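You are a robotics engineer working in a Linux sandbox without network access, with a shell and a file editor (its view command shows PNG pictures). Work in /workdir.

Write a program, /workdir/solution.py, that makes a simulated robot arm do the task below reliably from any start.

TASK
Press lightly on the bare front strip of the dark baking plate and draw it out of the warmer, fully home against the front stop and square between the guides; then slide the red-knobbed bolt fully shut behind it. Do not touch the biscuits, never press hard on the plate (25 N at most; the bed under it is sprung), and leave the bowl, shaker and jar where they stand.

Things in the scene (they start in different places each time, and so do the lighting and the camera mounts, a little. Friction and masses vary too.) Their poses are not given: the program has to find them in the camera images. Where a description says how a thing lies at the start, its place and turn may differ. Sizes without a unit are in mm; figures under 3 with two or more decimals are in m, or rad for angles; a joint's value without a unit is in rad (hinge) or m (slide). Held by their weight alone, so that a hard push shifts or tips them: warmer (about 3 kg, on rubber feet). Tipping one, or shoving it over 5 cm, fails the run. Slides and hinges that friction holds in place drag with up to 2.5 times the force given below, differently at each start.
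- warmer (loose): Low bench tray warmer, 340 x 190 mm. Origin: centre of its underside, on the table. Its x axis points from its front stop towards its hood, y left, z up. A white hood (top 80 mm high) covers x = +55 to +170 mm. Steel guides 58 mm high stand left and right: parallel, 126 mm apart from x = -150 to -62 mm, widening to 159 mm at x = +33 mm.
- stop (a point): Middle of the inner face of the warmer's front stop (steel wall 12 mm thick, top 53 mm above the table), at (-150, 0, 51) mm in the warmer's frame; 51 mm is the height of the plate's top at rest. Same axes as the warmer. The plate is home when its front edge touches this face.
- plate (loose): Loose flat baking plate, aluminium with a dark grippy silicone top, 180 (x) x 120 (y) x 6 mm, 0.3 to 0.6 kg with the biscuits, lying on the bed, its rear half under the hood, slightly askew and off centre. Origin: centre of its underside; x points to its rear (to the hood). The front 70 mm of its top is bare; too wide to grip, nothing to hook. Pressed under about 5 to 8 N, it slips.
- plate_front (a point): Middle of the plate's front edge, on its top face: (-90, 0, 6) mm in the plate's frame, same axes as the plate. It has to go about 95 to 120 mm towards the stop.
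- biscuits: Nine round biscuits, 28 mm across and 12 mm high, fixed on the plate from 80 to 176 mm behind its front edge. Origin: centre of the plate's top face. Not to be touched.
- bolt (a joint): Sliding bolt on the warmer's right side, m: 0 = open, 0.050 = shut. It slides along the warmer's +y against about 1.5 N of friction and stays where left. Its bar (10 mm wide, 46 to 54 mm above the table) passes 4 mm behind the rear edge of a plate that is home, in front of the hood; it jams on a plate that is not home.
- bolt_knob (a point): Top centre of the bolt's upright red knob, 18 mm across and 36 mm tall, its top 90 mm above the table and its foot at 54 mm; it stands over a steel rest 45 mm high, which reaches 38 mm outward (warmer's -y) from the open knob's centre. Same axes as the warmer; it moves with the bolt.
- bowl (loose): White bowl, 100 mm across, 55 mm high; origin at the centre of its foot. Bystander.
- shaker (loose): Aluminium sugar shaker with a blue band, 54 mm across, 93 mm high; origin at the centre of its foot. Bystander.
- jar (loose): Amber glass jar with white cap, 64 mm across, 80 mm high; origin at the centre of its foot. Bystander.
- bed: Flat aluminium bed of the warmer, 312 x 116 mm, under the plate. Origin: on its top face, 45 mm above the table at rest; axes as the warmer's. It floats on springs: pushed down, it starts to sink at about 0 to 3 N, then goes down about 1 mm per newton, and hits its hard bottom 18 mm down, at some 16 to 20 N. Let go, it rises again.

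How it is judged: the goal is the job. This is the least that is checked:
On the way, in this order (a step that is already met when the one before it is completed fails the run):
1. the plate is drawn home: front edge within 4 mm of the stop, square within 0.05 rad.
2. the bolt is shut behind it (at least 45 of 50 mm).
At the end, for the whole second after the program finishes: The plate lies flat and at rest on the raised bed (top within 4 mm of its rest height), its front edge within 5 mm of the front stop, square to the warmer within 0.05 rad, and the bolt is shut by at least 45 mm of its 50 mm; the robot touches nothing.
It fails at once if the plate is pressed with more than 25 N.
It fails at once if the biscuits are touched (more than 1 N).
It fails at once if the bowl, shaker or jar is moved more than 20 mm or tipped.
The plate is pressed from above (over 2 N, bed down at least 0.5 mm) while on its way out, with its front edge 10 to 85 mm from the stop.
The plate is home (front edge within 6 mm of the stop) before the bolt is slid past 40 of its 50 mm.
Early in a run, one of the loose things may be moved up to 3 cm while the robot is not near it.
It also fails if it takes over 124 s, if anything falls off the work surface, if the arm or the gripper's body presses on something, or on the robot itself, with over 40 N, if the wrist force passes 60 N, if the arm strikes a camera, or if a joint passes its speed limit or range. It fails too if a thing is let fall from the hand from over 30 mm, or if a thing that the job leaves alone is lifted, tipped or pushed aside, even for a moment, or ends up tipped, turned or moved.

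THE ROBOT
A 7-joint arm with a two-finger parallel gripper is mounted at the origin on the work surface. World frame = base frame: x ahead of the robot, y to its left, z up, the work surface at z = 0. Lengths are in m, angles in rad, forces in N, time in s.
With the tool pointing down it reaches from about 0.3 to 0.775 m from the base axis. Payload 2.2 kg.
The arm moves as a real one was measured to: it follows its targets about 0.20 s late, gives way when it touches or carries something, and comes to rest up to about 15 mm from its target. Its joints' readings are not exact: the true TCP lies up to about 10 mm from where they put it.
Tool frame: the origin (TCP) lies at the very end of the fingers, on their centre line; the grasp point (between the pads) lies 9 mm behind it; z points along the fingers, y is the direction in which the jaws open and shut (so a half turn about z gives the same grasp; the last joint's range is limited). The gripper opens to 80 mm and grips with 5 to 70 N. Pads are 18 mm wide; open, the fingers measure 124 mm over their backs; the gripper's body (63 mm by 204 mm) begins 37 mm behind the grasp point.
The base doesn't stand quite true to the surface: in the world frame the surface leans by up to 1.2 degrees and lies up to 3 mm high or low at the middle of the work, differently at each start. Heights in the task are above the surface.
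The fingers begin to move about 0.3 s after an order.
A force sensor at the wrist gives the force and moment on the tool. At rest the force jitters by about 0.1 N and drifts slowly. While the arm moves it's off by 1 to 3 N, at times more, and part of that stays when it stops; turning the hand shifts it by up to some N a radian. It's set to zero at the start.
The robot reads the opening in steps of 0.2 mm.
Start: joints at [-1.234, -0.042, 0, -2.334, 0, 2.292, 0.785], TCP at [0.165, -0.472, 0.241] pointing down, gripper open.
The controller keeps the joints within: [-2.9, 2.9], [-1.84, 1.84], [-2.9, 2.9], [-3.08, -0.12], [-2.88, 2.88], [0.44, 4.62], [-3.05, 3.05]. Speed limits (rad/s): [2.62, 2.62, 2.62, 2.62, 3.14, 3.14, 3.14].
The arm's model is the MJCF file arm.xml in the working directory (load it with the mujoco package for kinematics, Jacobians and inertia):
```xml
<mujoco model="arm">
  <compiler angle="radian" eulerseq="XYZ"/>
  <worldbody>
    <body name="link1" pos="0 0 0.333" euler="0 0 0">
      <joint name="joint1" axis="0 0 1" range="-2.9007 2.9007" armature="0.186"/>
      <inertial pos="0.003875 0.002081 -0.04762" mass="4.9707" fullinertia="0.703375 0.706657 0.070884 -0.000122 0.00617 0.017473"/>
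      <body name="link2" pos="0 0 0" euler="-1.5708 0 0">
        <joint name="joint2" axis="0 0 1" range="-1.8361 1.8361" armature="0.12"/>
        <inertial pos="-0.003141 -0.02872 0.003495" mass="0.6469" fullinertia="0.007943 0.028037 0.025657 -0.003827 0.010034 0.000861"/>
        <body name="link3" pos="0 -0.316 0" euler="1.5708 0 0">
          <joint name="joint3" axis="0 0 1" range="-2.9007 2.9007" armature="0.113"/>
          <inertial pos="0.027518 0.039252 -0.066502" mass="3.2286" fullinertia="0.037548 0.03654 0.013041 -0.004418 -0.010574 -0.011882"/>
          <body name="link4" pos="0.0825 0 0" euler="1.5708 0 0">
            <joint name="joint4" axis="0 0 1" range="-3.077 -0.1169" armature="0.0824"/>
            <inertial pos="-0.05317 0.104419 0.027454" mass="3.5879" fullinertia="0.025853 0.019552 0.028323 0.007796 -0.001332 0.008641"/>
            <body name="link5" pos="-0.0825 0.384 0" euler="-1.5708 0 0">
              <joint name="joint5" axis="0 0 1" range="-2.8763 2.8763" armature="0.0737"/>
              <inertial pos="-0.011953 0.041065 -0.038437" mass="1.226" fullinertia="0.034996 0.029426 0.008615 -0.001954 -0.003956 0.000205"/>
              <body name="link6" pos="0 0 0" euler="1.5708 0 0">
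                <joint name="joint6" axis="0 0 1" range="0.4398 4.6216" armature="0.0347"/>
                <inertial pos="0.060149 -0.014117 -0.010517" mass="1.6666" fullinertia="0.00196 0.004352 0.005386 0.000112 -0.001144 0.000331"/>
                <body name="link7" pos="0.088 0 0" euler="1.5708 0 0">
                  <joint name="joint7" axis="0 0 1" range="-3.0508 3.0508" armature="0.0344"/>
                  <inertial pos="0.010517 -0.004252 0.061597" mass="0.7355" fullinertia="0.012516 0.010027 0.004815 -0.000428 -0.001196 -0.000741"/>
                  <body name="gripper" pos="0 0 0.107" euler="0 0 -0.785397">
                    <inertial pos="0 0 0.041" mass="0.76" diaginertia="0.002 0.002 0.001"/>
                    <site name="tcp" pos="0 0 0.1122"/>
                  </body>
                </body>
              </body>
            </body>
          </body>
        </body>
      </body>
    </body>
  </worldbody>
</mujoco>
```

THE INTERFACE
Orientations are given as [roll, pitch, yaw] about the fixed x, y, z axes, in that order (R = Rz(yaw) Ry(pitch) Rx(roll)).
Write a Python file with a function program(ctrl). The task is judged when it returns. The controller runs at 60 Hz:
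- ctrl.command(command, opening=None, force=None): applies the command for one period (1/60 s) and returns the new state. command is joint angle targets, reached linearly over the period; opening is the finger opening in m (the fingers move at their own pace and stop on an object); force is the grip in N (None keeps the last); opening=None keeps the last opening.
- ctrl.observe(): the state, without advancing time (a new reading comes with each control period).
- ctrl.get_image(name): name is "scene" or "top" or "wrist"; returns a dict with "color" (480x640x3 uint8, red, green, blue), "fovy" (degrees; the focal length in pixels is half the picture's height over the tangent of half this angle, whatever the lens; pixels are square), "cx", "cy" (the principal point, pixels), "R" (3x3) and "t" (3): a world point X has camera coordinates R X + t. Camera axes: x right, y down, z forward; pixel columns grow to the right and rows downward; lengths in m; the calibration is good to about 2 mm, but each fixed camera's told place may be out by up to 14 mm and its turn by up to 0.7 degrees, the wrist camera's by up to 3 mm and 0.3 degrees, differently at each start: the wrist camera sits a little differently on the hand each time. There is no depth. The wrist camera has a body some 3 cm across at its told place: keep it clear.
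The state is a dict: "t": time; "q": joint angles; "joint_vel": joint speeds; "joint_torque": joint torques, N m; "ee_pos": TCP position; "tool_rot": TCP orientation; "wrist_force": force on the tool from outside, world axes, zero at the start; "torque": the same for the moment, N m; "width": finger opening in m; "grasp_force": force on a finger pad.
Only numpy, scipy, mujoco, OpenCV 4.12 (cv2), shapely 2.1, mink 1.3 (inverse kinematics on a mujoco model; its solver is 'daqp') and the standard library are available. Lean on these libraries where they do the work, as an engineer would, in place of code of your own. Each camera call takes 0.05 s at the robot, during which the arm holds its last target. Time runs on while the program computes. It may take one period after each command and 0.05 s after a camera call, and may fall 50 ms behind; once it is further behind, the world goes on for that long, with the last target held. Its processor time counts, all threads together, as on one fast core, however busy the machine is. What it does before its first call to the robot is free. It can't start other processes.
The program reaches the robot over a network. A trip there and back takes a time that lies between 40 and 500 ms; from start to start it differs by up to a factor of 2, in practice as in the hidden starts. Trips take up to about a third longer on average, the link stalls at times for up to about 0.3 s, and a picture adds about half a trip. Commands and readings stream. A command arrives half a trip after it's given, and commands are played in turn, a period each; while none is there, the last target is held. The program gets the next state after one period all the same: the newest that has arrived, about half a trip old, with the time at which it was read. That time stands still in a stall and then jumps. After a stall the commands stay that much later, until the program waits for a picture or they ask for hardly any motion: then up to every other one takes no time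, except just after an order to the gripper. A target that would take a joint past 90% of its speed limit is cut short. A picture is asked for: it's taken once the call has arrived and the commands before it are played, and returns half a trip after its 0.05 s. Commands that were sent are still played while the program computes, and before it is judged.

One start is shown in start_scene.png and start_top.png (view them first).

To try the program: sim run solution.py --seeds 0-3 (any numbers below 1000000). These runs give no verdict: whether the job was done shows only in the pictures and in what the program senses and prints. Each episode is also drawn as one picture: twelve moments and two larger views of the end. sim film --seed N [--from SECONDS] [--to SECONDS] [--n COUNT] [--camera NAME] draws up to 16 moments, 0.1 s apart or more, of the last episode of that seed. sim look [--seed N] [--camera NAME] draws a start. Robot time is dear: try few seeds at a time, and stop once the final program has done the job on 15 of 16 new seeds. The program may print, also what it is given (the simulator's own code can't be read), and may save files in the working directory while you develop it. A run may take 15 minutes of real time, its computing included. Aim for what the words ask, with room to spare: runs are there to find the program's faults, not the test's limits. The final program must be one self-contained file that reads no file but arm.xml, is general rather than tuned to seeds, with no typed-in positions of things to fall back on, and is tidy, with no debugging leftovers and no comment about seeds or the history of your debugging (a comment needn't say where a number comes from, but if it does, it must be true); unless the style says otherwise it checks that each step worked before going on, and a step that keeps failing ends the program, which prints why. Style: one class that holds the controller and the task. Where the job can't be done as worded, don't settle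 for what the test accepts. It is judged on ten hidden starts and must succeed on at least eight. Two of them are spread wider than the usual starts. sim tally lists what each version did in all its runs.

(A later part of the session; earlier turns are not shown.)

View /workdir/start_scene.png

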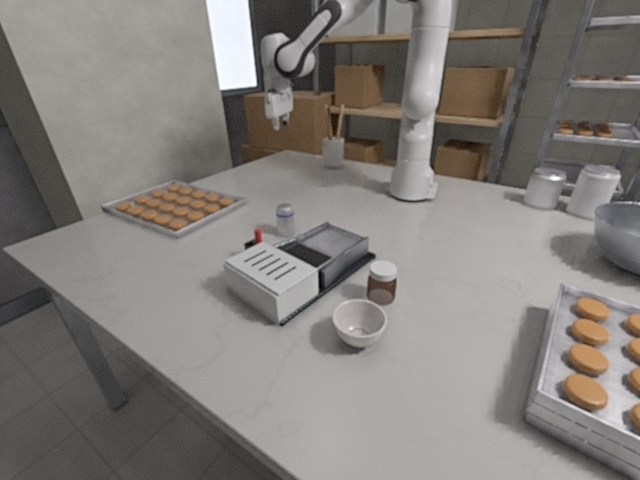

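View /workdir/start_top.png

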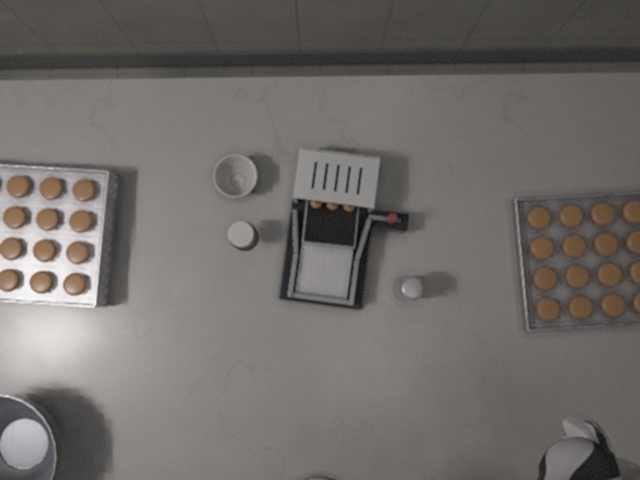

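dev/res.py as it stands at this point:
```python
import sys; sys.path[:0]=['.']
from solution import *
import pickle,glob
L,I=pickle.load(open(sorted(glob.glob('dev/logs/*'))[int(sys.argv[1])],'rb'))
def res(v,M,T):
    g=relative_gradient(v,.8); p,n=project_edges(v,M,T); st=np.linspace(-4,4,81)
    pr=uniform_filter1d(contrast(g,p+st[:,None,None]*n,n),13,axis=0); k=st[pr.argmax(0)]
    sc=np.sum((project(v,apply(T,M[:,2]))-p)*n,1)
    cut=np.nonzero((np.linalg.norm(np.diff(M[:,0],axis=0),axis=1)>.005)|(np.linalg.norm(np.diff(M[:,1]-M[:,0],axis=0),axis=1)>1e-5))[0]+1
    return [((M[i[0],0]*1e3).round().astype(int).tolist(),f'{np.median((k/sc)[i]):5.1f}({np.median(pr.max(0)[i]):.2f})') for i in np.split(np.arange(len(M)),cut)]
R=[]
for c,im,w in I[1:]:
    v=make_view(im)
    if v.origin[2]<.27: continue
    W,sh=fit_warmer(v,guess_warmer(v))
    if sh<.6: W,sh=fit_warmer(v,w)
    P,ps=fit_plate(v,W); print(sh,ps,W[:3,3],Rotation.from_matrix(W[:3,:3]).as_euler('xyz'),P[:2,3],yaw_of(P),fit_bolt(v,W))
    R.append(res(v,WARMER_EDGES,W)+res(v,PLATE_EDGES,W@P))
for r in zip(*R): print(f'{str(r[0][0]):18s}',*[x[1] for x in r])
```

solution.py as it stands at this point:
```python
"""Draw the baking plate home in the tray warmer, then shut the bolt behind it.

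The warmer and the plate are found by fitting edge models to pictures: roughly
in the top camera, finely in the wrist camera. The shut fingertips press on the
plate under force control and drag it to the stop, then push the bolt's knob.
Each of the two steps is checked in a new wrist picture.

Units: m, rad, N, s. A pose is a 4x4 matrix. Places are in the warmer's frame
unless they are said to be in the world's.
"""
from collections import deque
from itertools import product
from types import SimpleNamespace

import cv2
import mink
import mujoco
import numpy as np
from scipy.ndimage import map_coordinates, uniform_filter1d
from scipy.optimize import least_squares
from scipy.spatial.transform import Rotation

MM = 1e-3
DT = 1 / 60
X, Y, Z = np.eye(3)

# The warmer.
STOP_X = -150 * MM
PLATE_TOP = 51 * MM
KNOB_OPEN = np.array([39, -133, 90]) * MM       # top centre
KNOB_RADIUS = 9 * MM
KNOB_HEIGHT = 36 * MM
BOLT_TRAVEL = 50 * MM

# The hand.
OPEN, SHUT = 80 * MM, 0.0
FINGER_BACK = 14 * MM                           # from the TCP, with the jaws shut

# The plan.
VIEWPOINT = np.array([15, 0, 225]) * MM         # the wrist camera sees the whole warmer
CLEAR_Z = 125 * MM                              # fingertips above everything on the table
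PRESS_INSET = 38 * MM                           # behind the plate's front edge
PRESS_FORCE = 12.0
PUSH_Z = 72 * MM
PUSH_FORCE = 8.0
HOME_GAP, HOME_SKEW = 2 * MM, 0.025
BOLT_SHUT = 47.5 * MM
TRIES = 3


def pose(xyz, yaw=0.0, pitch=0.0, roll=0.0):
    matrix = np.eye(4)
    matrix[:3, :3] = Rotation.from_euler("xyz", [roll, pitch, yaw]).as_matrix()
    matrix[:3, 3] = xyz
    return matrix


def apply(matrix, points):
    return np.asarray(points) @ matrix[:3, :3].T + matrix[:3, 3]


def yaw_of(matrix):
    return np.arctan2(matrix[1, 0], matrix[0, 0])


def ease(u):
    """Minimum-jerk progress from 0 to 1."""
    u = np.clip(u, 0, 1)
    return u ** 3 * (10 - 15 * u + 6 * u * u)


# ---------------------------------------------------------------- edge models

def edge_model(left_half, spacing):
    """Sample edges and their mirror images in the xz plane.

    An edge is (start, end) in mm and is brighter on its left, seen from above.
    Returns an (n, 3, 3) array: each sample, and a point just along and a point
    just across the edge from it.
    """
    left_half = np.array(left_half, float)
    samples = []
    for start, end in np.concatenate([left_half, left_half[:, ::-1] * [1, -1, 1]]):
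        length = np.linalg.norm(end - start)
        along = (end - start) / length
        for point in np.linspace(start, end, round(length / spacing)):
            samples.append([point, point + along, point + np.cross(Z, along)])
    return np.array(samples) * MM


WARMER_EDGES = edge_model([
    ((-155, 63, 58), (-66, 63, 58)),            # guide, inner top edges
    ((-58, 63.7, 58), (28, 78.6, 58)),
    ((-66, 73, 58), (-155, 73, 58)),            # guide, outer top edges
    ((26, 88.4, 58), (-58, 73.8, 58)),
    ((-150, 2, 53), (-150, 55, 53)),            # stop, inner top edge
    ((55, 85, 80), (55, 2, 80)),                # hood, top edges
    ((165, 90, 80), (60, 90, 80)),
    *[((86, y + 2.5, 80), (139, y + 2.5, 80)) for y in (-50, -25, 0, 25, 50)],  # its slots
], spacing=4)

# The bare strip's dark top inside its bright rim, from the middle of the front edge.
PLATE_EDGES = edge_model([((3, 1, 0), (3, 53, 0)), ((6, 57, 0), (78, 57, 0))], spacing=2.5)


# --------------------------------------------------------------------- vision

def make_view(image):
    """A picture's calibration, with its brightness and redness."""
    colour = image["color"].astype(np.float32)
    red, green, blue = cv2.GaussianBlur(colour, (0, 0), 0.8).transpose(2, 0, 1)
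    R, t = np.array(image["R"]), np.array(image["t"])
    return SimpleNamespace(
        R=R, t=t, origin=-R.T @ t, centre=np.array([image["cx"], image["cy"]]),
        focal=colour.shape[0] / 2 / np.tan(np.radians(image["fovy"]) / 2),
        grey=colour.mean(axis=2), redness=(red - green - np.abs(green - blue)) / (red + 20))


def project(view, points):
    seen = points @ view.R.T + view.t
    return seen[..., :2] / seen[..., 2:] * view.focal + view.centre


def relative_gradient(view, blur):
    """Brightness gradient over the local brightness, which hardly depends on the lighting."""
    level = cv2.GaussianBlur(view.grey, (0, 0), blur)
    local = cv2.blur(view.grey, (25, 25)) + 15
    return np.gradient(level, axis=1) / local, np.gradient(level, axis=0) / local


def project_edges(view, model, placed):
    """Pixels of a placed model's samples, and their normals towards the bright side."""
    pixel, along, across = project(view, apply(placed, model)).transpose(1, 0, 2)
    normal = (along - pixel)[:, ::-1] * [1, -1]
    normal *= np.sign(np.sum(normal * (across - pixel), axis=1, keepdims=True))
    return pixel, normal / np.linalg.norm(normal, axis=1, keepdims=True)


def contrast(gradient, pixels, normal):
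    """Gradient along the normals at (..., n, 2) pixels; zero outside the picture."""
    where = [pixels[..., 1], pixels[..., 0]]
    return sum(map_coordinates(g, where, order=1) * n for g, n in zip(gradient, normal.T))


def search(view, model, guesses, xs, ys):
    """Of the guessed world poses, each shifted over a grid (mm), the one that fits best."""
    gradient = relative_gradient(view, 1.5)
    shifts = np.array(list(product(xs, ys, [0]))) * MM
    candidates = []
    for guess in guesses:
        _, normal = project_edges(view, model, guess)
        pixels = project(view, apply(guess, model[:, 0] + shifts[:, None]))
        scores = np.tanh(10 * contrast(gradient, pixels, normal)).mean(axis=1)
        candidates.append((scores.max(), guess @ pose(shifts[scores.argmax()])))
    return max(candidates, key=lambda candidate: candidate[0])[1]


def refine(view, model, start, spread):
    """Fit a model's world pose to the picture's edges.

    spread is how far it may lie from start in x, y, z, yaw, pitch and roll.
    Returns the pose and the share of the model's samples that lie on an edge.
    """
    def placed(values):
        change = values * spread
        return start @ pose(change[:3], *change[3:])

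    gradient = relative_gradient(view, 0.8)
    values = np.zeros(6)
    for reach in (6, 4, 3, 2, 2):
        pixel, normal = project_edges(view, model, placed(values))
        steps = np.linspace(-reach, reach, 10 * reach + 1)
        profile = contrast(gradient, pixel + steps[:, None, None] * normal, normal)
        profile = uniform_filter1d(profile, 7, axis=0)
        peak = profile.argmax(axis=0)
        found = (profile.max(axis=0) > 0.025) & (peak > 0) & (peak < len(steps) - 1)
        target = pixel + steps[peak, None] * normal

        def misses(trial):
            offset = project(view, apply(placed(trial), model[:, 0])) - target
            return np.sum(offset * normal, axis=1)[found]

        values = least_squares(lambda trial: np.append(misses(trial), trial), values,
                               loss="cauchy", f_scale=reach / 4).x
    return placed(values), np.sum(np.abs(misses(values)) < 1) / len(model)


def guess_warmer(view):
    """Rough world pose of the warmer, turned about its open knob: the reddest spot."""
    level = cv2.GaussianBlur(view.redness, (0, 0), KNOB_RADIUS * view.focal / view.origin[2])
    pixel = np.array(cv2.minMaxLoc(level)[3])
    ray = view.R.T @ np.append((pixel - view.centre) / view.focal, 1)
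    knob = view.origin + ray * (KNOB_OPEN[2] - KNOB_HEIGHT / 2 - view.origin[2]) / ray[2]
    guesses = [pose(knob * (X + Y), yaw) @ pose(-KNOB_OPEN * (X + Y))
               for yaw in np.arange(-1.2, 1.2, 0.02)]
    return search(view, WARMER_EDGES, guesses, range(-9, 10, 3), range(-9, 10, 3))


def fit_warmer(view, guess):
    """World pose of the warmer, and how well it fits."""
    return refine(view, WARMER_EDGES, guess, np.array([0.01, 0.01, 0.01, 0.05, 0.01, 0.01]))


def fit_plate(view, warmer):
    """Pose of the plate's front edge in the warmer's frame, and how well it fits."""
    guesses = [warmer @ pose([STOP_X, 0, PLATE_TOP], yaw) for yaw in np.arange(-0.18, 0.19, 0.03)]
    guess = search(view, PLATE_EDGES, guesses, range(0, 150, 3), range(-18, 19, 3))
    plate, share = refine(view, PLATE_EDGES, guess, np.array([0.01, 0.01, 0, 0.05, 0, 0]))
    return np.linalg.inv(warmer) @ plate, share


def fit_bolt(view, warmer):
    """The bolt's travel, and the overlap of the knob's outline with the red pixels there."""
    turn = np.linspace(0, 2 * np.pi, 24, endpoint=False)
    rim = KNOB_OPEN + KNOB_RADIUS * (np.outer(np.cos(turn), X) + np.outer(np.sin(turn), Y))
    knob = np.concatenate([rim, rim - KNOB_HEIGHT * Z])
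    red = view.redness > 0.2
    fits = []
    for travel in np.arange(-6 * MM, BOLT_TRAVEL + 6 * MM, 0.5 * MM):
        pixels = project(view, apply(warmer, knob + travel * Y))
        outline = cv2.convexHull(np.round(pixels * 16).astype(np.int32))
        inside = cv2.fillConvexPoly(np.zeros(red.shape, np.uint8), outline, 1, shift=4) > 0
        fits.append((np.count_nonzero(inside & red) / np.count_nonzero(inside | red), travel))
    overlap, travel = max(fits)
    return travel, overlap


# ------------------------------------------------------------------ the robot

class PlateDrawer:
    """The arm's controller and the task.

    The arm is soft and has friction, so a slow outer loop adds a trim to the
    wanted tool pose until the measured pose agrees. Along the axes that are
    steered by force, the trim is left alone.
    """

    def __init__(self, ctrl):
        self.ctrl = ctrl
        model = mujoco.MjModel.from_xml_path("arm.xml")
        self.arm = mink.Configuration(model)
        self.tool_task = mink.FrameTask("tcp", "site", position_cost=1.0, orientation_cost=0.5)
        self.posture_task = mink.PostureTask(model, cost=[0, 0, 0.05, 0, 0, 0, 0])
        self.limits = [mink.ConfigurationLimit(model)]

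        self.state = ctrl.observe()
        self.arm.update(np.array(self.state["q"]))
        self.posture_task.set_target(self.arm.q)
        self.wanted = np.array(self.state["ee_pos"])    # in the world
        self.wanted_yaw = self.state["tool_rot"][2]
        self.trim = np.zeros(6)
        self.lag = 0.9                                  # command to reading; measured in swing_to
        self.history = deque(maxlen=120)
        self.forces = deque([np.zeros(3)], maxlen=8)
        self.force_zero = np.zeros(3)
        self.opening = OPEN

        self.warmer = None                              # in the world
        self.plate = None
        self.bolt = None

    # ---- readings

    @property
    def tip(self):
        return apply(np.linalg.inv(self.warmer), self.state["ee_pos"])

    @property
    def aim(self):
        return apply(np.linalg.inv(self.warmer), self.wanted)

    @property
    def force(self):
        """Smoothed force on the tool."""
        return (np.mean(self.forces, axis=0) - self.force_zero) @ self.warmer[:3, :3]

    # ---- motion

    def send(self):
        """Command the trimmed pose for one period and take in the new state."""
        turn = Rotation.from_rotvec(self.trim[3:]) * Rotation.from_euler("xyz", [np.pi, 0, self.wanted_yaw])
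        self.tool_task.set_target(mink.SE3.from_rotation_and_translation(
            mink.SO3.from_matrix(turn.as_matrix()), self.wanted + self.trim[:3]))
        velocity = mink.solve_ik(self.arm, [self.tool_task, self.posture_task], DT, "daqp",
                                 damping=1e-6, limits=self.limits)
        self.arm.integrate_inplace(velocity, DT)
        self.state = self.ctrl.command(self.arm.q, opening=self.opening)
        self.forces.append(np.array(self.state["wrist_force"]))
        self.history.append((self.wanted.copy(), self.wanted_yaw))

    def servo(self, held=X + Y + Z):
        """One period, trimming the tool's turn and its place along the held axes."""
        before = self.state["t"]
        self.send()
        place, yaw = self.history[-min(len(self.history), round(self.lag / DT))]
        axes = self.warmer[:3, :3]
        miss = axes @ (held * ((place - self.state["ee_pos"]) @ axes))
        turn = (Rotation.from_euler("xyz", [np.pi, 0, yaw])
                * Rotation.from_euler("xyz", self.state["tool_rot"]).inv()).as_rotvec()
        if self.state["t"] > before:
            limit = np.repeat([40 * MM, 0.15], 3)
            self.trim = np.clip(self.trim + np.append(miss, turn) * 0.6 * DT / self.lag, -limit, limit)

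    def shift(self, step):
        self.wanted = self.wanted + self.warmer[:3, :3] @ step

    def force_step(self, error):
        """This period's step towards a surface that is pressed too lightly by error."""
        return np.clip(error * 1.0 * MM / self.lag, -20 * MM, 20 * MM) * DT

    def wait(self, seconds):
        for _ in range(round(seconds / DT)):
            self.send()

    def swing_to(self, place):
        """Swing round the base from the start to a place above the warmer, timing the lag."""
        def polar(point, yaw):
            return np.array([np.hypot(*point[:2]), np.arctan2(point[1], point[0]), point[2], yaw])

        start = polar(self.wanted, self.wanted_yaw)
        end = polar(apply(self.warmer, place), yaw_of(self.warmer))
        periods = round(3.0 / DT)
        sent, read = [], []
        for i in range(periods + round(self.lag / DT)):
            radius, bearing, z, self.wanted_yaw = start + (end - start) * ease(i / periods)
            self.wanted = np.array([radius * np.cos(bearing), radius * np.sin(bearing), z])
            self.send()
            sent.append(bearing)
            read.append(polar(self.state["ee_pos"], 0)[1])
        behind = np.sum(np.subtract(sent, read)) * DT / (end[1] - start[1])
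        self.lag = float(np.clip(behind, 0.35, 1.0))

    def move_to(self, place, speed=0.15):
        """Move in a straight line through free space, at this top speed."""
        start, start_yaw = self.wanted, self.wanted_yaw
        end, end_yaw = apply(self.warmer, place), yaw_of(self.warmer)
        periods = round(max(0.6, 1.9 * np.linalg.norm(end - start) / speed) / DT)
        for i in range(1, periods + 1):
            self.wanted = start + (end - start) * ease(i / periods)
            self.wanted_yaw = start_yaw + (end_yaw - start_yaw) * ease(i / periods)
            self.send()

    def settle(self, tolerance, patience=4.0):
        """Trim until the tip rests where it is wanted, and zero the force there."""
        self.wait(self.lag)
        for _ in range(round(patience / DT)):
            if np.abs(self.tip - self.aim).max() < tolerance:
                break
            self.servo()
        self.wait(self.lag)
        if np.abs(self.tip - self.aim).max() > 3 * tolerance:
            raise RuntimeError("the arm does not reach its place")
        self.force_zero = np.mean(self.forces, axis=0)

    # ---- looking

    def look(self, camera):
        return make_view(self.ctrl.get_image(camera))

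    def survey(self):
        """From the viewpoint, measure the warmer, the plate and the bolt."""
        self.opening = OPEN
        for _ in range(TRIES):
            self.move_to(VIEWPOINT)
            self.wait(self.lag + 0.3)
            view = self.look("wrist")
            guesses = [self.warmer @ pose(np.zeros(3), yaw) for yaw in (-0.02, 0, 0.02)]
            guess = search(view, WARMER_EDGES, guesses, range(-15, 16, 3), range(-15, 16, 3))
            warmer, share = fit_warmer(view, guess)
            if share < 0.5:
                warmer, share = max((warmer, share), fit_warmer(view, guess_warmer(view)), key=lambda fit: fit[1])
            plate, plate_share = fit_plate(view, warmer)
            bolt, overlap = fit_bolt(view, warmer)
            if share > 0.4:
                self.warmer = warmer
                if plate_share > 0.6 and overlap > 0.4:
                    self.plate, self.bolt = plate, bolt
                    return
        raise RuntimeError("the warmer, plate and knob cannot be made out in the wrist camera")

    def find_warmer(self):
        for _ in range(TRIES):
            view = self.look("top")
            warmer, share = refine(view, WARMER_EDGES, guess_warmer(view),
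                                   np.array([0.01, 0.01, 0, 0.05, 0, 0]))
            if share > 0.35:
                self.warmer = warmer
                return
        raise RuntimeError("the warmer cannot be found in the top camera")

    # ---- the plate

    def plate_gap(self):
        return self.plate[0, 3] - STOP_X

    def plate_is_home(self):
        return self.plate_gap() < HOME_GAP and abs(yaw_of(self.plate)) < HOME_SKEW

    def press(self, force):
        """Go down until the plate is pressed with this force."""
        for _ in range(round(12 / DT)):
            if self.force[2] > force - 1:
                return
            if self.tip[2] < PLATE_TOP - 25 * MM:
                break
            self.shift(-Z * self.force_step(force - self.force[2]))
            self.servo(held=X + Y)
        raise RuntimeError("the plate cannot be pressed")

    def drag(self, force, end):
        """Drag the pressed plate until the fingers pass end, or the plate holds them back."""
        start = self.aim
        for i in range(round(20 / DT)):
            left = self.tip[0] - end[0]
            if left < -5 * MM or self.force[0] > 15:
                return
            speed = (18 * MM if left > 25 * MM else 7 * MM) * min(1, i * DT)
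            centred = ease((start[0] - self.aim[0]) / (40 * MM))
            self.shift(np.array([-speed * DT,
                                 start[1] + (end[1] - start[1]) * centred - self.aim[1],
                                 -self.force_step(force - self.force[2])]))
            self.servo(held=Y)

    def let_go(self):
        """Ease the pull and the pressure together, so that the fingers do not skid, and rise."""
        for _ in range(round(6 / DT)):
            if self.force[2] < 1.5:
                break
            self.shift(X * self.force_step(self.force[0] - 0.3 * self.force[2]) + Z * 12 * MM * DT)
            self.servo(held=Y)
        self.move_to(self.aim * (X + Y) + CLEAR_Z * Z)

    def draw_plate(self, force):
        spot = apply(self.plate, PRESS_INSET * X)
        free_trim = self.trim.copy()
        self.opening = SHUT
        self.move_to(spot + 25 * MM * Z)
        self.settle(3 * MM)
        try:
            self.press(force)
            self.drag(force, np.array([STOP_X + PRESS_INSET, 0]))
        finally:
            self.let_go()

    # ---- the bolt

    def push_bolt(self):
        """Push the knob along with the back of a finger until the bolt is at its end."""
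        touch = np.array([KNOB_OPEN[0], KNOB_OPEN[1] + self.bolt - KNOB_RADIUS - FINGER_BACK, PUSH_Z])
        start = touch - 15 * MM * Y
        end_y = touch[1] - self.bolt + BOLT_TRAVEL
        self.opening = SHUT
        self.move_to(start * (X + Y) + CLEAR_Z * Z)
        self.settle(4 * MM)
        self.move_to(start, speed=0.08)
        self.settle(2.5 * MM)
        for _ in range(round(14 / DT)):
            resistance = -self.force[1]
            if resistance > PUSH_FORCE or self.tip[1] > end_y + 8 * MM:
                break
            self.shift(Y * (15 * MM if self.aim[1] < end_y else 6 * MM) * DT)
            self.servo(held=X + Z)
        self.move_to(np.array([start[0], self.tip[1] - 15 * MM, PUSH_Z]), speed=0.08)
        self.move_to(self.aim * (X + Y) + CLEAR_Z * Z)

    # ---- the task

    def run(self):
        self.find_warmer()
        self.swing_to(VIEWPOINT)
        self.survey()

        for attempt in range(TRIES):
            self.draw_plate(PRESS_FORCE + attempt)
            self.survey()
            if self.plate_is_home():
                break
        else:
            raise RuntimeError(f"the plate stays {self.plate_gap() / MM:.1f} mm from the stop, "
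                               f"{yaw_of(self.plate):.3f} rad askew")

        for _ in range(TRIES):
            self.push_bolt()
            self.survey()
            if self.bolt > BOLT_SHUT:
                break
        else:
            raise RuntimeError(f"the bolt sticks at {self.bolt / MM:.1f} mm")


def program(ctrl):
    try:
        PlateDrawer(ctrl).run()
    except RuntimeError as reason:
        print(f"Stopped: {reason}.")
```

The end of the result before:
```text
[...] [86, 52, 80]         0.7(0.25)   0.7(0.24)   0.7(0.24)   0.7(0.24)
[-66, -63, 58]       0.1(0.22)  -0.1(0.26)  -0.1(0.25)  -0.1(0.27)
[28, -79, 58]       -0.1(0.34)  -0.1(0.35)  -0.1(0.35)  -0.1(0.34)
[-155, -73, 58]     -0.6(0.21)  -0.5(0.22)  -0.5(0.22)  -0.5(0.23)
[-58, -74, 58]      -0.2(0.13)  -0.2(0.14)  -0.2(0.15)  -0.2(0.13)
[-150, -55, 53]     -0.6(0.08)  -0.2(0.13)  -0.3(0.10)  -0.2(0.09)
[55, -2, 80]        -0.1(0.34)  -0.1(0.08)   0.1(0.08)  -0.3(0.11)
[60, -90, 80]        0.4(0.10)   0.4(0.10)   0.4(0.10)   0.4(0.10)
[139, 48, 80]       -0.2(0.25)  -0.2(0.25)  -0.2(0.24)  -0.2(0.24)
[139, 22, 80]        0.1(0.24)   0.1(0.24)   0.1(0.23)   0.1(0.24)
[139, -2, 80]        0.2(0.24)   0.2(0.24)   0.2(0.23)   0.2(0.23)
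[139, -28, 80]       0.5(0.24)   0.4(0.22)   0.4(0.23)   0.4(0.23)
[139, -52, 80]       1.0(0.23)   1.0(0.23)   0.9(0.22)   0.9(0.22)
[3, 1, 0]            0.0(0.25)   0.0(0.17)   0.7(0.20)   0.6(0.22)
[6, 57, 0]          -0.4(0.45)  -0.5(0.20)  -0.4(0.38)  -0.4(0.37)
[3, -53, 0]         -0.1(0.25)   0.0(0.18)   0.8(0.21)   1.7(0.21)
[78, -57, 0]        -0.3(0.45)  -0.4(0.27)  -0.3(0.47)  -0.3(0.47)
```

```bash
cd /workdir; python - <<'E'
s=open('solution.py').read()
def rep(a,b):
    global s
    assert s.count(a)==1,a
    s=s.replace(a,b)
rep("[39, -133, 90]","[39, -135, 90]")
rep("*[((86, y + 2.5, 80), (139, y + 2.5, 80)) for y in (-50, -25, 0, 25, 50)],  # its slots","*[((86, y + 2.7, 81), (139, y + 2.7, 81)) for y in (-50, -25, 0, 25, 50)],  # its slots")
rep("((6, 57, 0), (78, 57, 0))], spacing=2.5)\n","((6, 57, 0), (78, 57, 0))], spacing=2.5)\nPLATE_BLANK = np.array(list(product(range(12, 70, 11), range(-48, 49, 12), [0]))) * MM\n")
rep('''def search(view, model, guesses, xs, ys):
    """Of the guessed world poses, each shifted over a grid (mm), the one that fits best."""
    gradient = relative_gradient(view, 1.5)
''','''def search(view, model, guesses, xs, ys, blank=None):
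    """Of the guessed world poses, each shifted over a grid (mm), the one that fits best.

    blank are points of the model that should show no edge.
    """
    gradient = relative_gradient(view, 1.5)
    clutter = np.tanh(20 * np.hypot(*gradient))
''')
rep('''        candidates.append(''','''        if blank is not None:
            pixels = project(view, apply(guess, blank + shifts[:, None]))
            scores -= map_coordinates(clutter, [pixels[..., 1], pixels[..., 0]], order=0).mean(axis=1)
        candidates.append(''')
rep("range(0, 150, 3), range(-18, 19, 3))","range(0, 150, 2), range(-18, 19, 3), PLATE_BLANK)")
a=s.index("# The hand."); b=s.index("def pose(")
s=s[:a]+'''BED_GIVE = 1 * MM                               # per newton

# The arm, as identified from its response: springs in the joints and at the flange.
JOINT_STIFFNESS = np.diag([40.0, 30, 50, 25, 35, 25, 10])
FLANGE_STIFFNESS = np.diag([400.0, 400, 400, 15, 15, 15])
JOINT_FRICTION = np.array([0.7, 0.9, 0.7, 0.95, 0.8, 0.6, 0.4])
FRICTION_SHARE = 0.7                            # of it is fed forward
OPEN, SHUT = 80 * MM, 0.0
FINGER_BACK = 14 * MM                           # from the TCP, with the jaws shut

# The plan.
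VIEWPOINT = np.array([15, 0, 225]) * MM         # the wrist camera sees the whole warmer
CLEAR_Z = 125 * MM                              # fingertips above the warmer and the bystanders
PRESS_INSET = 40 * MM                           # behind the plate's front edge
PRESS_FORCE = 13.0
PULL_FORCE = 7.0                                # what dragging the pressed plate takes, roughly
OVERDRAW = 12 * MM                              # the fingers may slip this far once the plate is home
PUSH_Z = 72 * MM
PUSH_FORCE = 8.0
HOME_GAP, HOME_SKEW = 2.5 * MM, 0.025
BOLT_SHUT = 47 * MM
TRIES = 3


'''+s[b:]
s=s.replace("BOLT_TRAVEL = 50 * MM\n\n","BOLT_TRAVEL = 50 * MM\n")
rep('''def ease(u):''','''def pointing_down(yaw):
    return Rotation.from_euler("xyz", [np.pi, 0, yaw])


def ease(u):''')
s=s[:s.index("class PlateDrawer")]+'''class PlateDrawer:
    """The arm's controller and the task.

    The arm is soft and has friction. Its joint targets are therefore set off by
    the deflection that the intended load and the friction will cause, and a
    slow outer loop trims away what error is left.
    """

    def __init__(self, ctrl):
        self.ctrl = ctrl
        model = mujoco.MjModel.from_xml_path("arm.xml")
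        self.arm = mink.Configuration(model)
        self.tool_task = mink.FrameTask("tcp", "site", position_cost=1.0, orientation_cost=0.5)
        self.posture_task = mink.PostureTask(model, cost=[0, 0, 0.05, 0, 0, 0, 0])
        self.limits = [mink.ConfigurationLimit(model)]

        self.state = ctrl.observe()
        self.arm.update(np.array(self.state["q"]))
        self.posture_task.set_target(self.arm.q)
        self.wanted = np.array(self.state["ee_pos"])    # TCP, in the world
        self.wanted_yaw = self.state["tool_rot"][2]
        self.load = np.zeros(3)                         # force that the tool is to exert
        self.opening = OPEN
        self.trim = np.zeros(6)
        self.heading = np.zeros(7)                      # the way each joint last moved, -1 to 1
        self.lag = 0.9                                  # from command to reading; see swing_to
        self.history = deque(maxlen=120)
        self.forces = deque(maxlen=8)
        self.force_zero = np.zeros(3)

        self.warmer = None                              # pose in the world
        self.plate = None                               # pose of its front edge
        self.bolt = None                                # travel

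    # ---- readings

    @property
    def tip(self):
        """Where the TCP is."""
        return apply(np.linalg.inv(self.warmer), self.state["ee_pos"])

    @property
    def aim(self):
        """Where the TCP is wanted."""
        return apply(np.linalg.inv(self.warmer), self.wanted)

    @property
    def force(self):
        """Smoothed force on the tool."""
        return (np.mean(self.forces, axis=0) - self.force_zero) @ self.warmer[:3, :3]

    # ---- motion

    def deflection(self):
        """How far the joints will stay behind their targets under the load and friction."""
        model, data = self.arm.model, self.arm.data
        tcp, flange = np.zeros((3, 7)), np.zeros((6, 7))
        mujoco.mj_jacSite(model, data, tcp, None, model.site("tcp").id)
        mujoco.mj_jacBody(model, data, flange[:3], flange[3:], model.body("gripper").id)
        torque = tcp.T @ self.warmer[:3, :3] @ self.load + FRICTION_SHARE * JOINT_FRICTION * self.heading
        return np.linalg.solve(JOINT_STIFFNESS + flange.T @ FLANGE_STIFFNESS @ flange, torque)

    def send(self):
        """Command the wanted pose and load for one period and take in the new state."""
        turn = Rotation.from_rotvec(self.trim[3:]) * pointing_down(self.wanted_yaw)
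        self.tool_task.set_target(mink.SE3.from_rotation_and_translation(
            mink.SO3.from_matrix(turn.as_matrix()), self.wanted + self.trim[:3]))
        velocity = mink.solve_ik(self.arm, [self.tool_task, self.posture_task], DT, "daqp",
                                 damping=1e-6, limits=self.limits)
        self.arm.integrate_inplace(velocity, DT)
        self.heading = np.clip(self.heading + np.clip(velocity * DT / 0.002, -0.1, 0.1), -1, 1)
        self.state = self.ctrl.command(self.arm.q + self.deflection(), opening=self.opening)
        self.forces.append(np.array(self.state["wrist_force"]))
        self.history.append((self.wanted.copy(), self.wanted_yaw))

    def servo(self, gains=X + Y + Z):
        """One period, trimming the tool's turn and, as gains weighs the axes, its place."""
        before = self.state["t"]
        self.send()
        if self.state["t"] <= before:
            return
        place, yaw = self.history[-round(self.lag / DT)]
        axes = self.warmer[:3, :3]
        miss = axes @ (gains * ((place - self.state["ee_pos"]) @ axes))
        turn = (pointing_down(yaw) * Rotation.from_euler("xyz", self.state["tool_rot"]).inv()).as_rotvec()
        limit = np.repeat([25 * MM, 0.08], 3)
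        self.trim = np.clip(self.trim + np.append(miss, turn) * 0.45 * DT / self.lag, -limit, limit)

    def shift(self, step):
        self.wanted = self.wanted + self.warmer[:3, :3] @ step

    def wait(self, seconds):
        for _ in range(round(seconds / DT)):
            self.send()

    def swing_to(self, place):
        """Swing round the base from the start to a place above the warmer, timing the lag."""
        def polar(point, yaw):
            return np.array([np.hypot(*point[:2]), np.arctan2(point[1], point[0]), point[2], yaw])

        start = polar(self.wanted, self.wanted_yaw)
        end = polar(apply(self.warmer, place), yaw_of(self.warmer))
        periods = round(3.0 / DT)
        behind = 0.0
        for i in range(periods + round(self.lag / DT)):
            radius, bearing, z, self.wanted_yaw = start + (end - start) * ease(i / periods)
            self.wanted = np.array([radius * np.cos(bearing), radius * np.sin(bearing), z])
            self.send()
            behind += (bearing - polar(self.state["ee_pos"], 0)[1]) * DT
        self.lag = float(np.clip(behind / (end[1] - start[1]), 0.4, 1.1))

    def move_to(self, place, turn=0.0, load=(0, 0, 0), speed=0.18, seconds=0.6):
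        """Blend to a place, turn and load, within this top speed and in no less time."""
        start = np.concatenate([self.wanted, self.load, [self.wanted_yaw]])
        end = np.concatenate([apply(self.warmer, place), load, [yaw_of(self.warmer) + turn]])
        periods = round(max(seconds, 1.9 * np.linalg.norm(end[:3] - start[:3]) / speed) / DT)
        for i in range(1, periods + 1):
            blend = start + (end - start) * ease(i / periods)
            self.wanted, self.load, self.wanted_yaw = blend[:3], blend[3:6], blend[6]
            self.send()

    def rise(self):
        self.move_to(self.aim * (X + Y) + CLEAR_Z * Z)

    def settle(self, tolerance):
        """Trim until the tip rests where it is wanted, and zero the force there."""
        self.wait(self.lag)
        steady = 0.0
        for _ in range(round(6 / DT)):
            self.servo()
            steady = steady + DT if np.abs(self.tip - self.aim).max() < tolerance else 0.0
            if steady > self.lag:
                break
        if np.abs(self.tip - self.aim).max() > 2.5 * tolerance:
            raise RuntimeError("the arm does not reach its place")
        self.force_zero = np.mean(self.forces, axis=0)

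    # ---- looking

    def look(self, camera):
        return make_view(self.ctrl.get_image(camera))

    def find_warmer(self):
        for _ in range(TRIES):
            view = self.look("top")
            warmer, share = refine(view, WARMER_EDGES, guess_warmer(view), FLAT)
            if share > 0.35:
                self.warmer = warmer
                return
        raise RuntimeError("the warmer cannot be found in the top camera")

    def survey(self):
        """From the viewpoint, measure the warmer, the plate and the bolt."""
        self.opening = OPEN
        for attempt in range(TRIES):
            self.move_to(VIEWPOINT + attempt * 20 * MM * Z)
            self.wait(self.lag + 0.3)
            view = self.look("wrist")
            warmer, share = fit_warmer(view, self.warmer)
            if share < 0.5:
                continue
            self.warmer = warmer
            self.plate, share = fit_plate(view, warmer)
            self.bolt, overlap = fit_bolt(view, warmer)
            if share > 0.6 and overlap > 0.4:
                return
        raise RuntimeError("the warmer, plate and knob cannot be made out in the wrist camera")

    # ---- the plate

    def plate_gap(self):
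        return self.plate[0, 3] - STOP_X

    def plate_is_home(self):
        return self.plate_gap() < HOME_GAP and abs(yaw_of(self.plate)) < HOME_SKEW

    def close_in(self):
        """Hover over the bare strip, and make sure from there that nothing has moved."""
        for _ in range(TRIES):
            self.move_to(apply(self.plate, PRESS_INSET * X) * (X + Y) + CLEAR_Z * Z)
            self.wait(self.lag)
            plate, share = fit_plate(self.look("wrist"), self.warmer)
            if share > 0.5 and np.linalg.norm(plate[:3, 3] - self.plate[:3, 3]) < 5 * MM:
                return
            self.survey()
        raise RuntimeError("the plate is not seen in the same place twice")

    def hold_pressure(self):
        """Adjust the load, and the depth that goes with it, towards the pressing force."""
        step = (PRESS_FORCE - self.force[2]) * 0.35 * DT / self.lag
        step = np.clip(step, -self.load[2] - 2 * PRESS_FORCE, -self.load[2]) if False else step
        self.load = self.load - step * Z
        self.shift(-step * BED_GIVE * Z)

    def press(self, spot, turn):
        """Press on the plate until the force is right and the bed has given way."""
        first = 0.7 * PRESS_FORCE
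        self.move_to(spot, turn, speed=0.04)
        self.move_to(spot - first * BED_GIVE * Z, turn, load=-first * Z, seconds=1.2)
        self.wait(self.lag)
        for _ in range(round(6 / DT)):
            if self.tip[2] < PLATE_TOP - 28 * MM:
                break
            if abs(self.force[2] - PRESS_FORCE) < 1:
                if self.tip[2] < PLATE_TOP - 2 * MM:
                    return
                break
            self.hold_pressure()
            self.servo(gains=np.zeros(3))
        raise RuntimeError("the fingers do not find the sprung plate under them")

    def drag(self):
        """Drag the pressed plate to the stop, centring and squaring it on the way."""
        gap, offset, skew = self.plate_gap(), self.plate[1, 3], yaw_of(self.plate)
        start = self.tip
        centring, squaring = 30 * MM, np.clip(gap, 5 * MM, 60 * MM)
        self.move_to(np.append(start[:2], self.aim[2]), skew, load=self.load - PULL_FORCE * X, seconds=1.0)
        sent, furthest, stalled = 0.0, 0.0, 0.0
        for _ in range(round(18 / DT)):
            drawn = start[0] - self.tip[0]
            if drawn > gap + OVERDRAW or self.force[0] > 1.1 * PRESS_FORCE:
                return
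            step = (18 * MM if sent < gap else 7 * MM) * DT
            sent += step
            slope = offset / centring if sent < centring else 0.0
            self.shift(-step * (X + slope * Y))
            self.load[1] += (-PULL_FORCE * slope - self.load[1]) * 0.1
            self.wanted_yaw = yaw_of(self.warmer) + skew * max(0.0, 1 - sent / squaring)
            self.hold_pressure()
            self.servo(gains=0.3 * Y)

    def let_go(self):
        """Ease the pull before the pressure, so that the fingers do not skid, and rise."""
        self.move_to(np.append(self.tip[:2], self.aim[2]), load=self.load * Z - 2 * X, seconds=0.8)
        self.move_to(self.aim * (X + Y) + (PLATE_TOP + 3 * MM) * Z, seconds=1.2)
        self.rise()

    def draw_plate(self):
        self.close_in()
        # Pulling on the side that lags behind helps to turn the plate square.
        skew = yaw_of(self.plate)
        side = np.clip(-skew * 0.02 / max(self.plate_gap(), MM), -15 * MM, 15 * MM)
        spot = apply(self.plate, PRESS_INSET * X + side * Y)
        self.opening = SHUT
        self.move_to(spot + 25 * MM * Z, skew)
        self.settle(3 * MM)
        try:
            self.press(spot, skew)
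            self.drag()
        finally:
            self.let_go()

    # ---- the bolt

    def push_bolt(self):
        """Push the knob along with the back of a finger until the bolt resists."""
        touch = KNOB_OPEN * (X + Y) - (KNOB_RADIUS + FINGER_BACK) * Y + PUSH_Z * Z
        start = touch + (self.bolt - 15 * MM) * Y
        end_y = touch[1] + BOLT_TRAVEL
        self.opening = SHUT
        self.move_to(start * (X + Y) + CLEAR_Z * Z)
        self.move_to(start, speed=0.08)
        self.settle(2.5 * MM)
        for _ in range(round(14 / DT)):
            if -self.force[1] > PUSH_FORCE or self.tip[1] > end_y + 8 * MM:
                break
            self.shift(Y * (15 * MM if self.aim[1] < end_y else 6 * MM) * DT)
            self.servo(gains=0.3 * (X + Z))
        self.move_to(np.array([start[0], self.tip[1] - 15 * MM, PUSH_Z]), speed=0.08)
        self.rise()

    # ---- the task

    def run(self):
        self.find_warmer()
        self.swing_to(VIEWPOINT)
        self.survey()

        for _ in range(TRIES):
            self.draw_plate()
            self.survey()
            if self.plate_is_home():
                break
        else:
            raise RuntimeError(f"the plate stays {self.plate_gap() / MM:.1f} mm from the stop, "
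                               f"{yaw_of(self.plate):.3f} rad askew")

        for _ in range(TRIES):
            self.push_bolt()
            self.survey()
            if self.bolt > BOLT_SHUT:
                break
        else:
            raise RuntimeError(f"the bolt sticks at {self.bolt / MM:.1f} mm")


def program(ctrl):
    try:
        PlateDrawer(ctrl).run()
    except RuntimeError as reason:
        print(f"Stopped: {reason}.")
'''
rep('''        step = np.clip(step, -self.load[2] - 2 * PRESS_FORCE, -self.load[2]) if False else step
''','''        step = min(step, 1.6 * PRESS_FORCE + self.load[2])
''')
rep("sent, furthest, stalled = 0.0, 0.0, 0.0","sent = 0.0")
a=s.index("def fit_warmer"); b=s.index("def fit_plate")
s=s[:a]+'''def fit_warmer(view, expected):
    """World pose of the warmer, sought where it is expected and by its knob, and how well it fits."""
    turned = [expected @ pose(np.zeros(3), yaw) for yaw in (-0.02, 0, 0.02)]
    guesses = search(view, WARMER_EDGES, turned, range(-15, 16, 3), range(-15, 16, 3)), guess_warmer(view)
    return max((refine(view, WARMER_EDGES, guess, FREE) for guess in guesses), key=lambda fit: fit[1])


'''+s[b:]
rep("guess, np.array([0.01, 0.01, 0, 0.05, 0, 0]))\n    return np.linalg","guess, FLAT)\n    return np.linalg")
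rep("PLATE_BLANK = np.array(list(product(range(12, 70, 11), range(-48, 49, 12), [0]))) * MM\n","""PLATE_BLANK = np.array(list(product(range(12, 70, 11), range(-48, 49, 12), [0]))) * MM

# How far a fit may lie from its start in x, y, z, yaw, pitch and roll.
FREE = np.array([0.01, 0.01, 0.01, 0.05, 0.01, 0.01])
FLAT = FREE * [1, 1, 0, 1, 0, 0]
""")
rep("    spread is how far it may lie from start in x, y, z, yaw, pitch and roll.\n","")
rep("Fit a model's world pose to the picture's edges.","Fit a model's world pose to the picture's edges, within spread (FREE or FLAT) of start.")
open('solution.py','w').write(s)
E
python dev/res.py 0 | sed -n '1,4p;29,40p'
```

```text
0.9056603773584906 0.99 [ 0.61275092 -0.0754558   0.00926331] [ 0.00796392 -0.01181669 -0.31215585] [-0.03382855  0.00397632] 0.026355647673539977 (np.float64(-0.0004999999999999952), np.float64(0.9265255292652553))
0.9245283018867925 1.0 [ 0.61296937 -0.07597205  0.00928247] [ 0.0067701  -0.01134726 -0.31295474] [-0.14744053  0.00015369] 0.026787683339721136 (np.float64(5.204170427930421e-18), np.float64(0.9211994421199442))
0.9481132075471698 1.0 [ 0.61287609 -0.07600385  0.00914012] [ 0.00679001 -0.0101131  -0.31316064] [-0.14874314  0.00149065] 0.003306433272372352 (np.float64(5.204170427930421e-18), np.float64(0.9269619269619269))
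0.9386792452830188 1.0 [ 0.61294597 -0.0756185   0.0091749 ] [ 0.0085348  -0.00960106 -0.31221922] [-0.14898307  0.00160651] 0.0018354791484082736 (np.float64(0.04950000000000005), np.float64(0.9018867924528302))
[3, 1, 0]            0.0(0.25)   0.0(0.17)   0.0(0.16)   0.0(0.14)
[6, 57, 0]          -0.5(0.45)  -0.4(0.20)  -0.4(0.19)  -0.4(0.20)
[3, -53, 0]         -0.1(0.25)   0.0(0.18)   0.1(0.14)   0.0(0.14)
[78, -57, 0]        -0.3(0.45)  -0.4(0.27)  -0.6(0.27)  -0.5(0.28)
```

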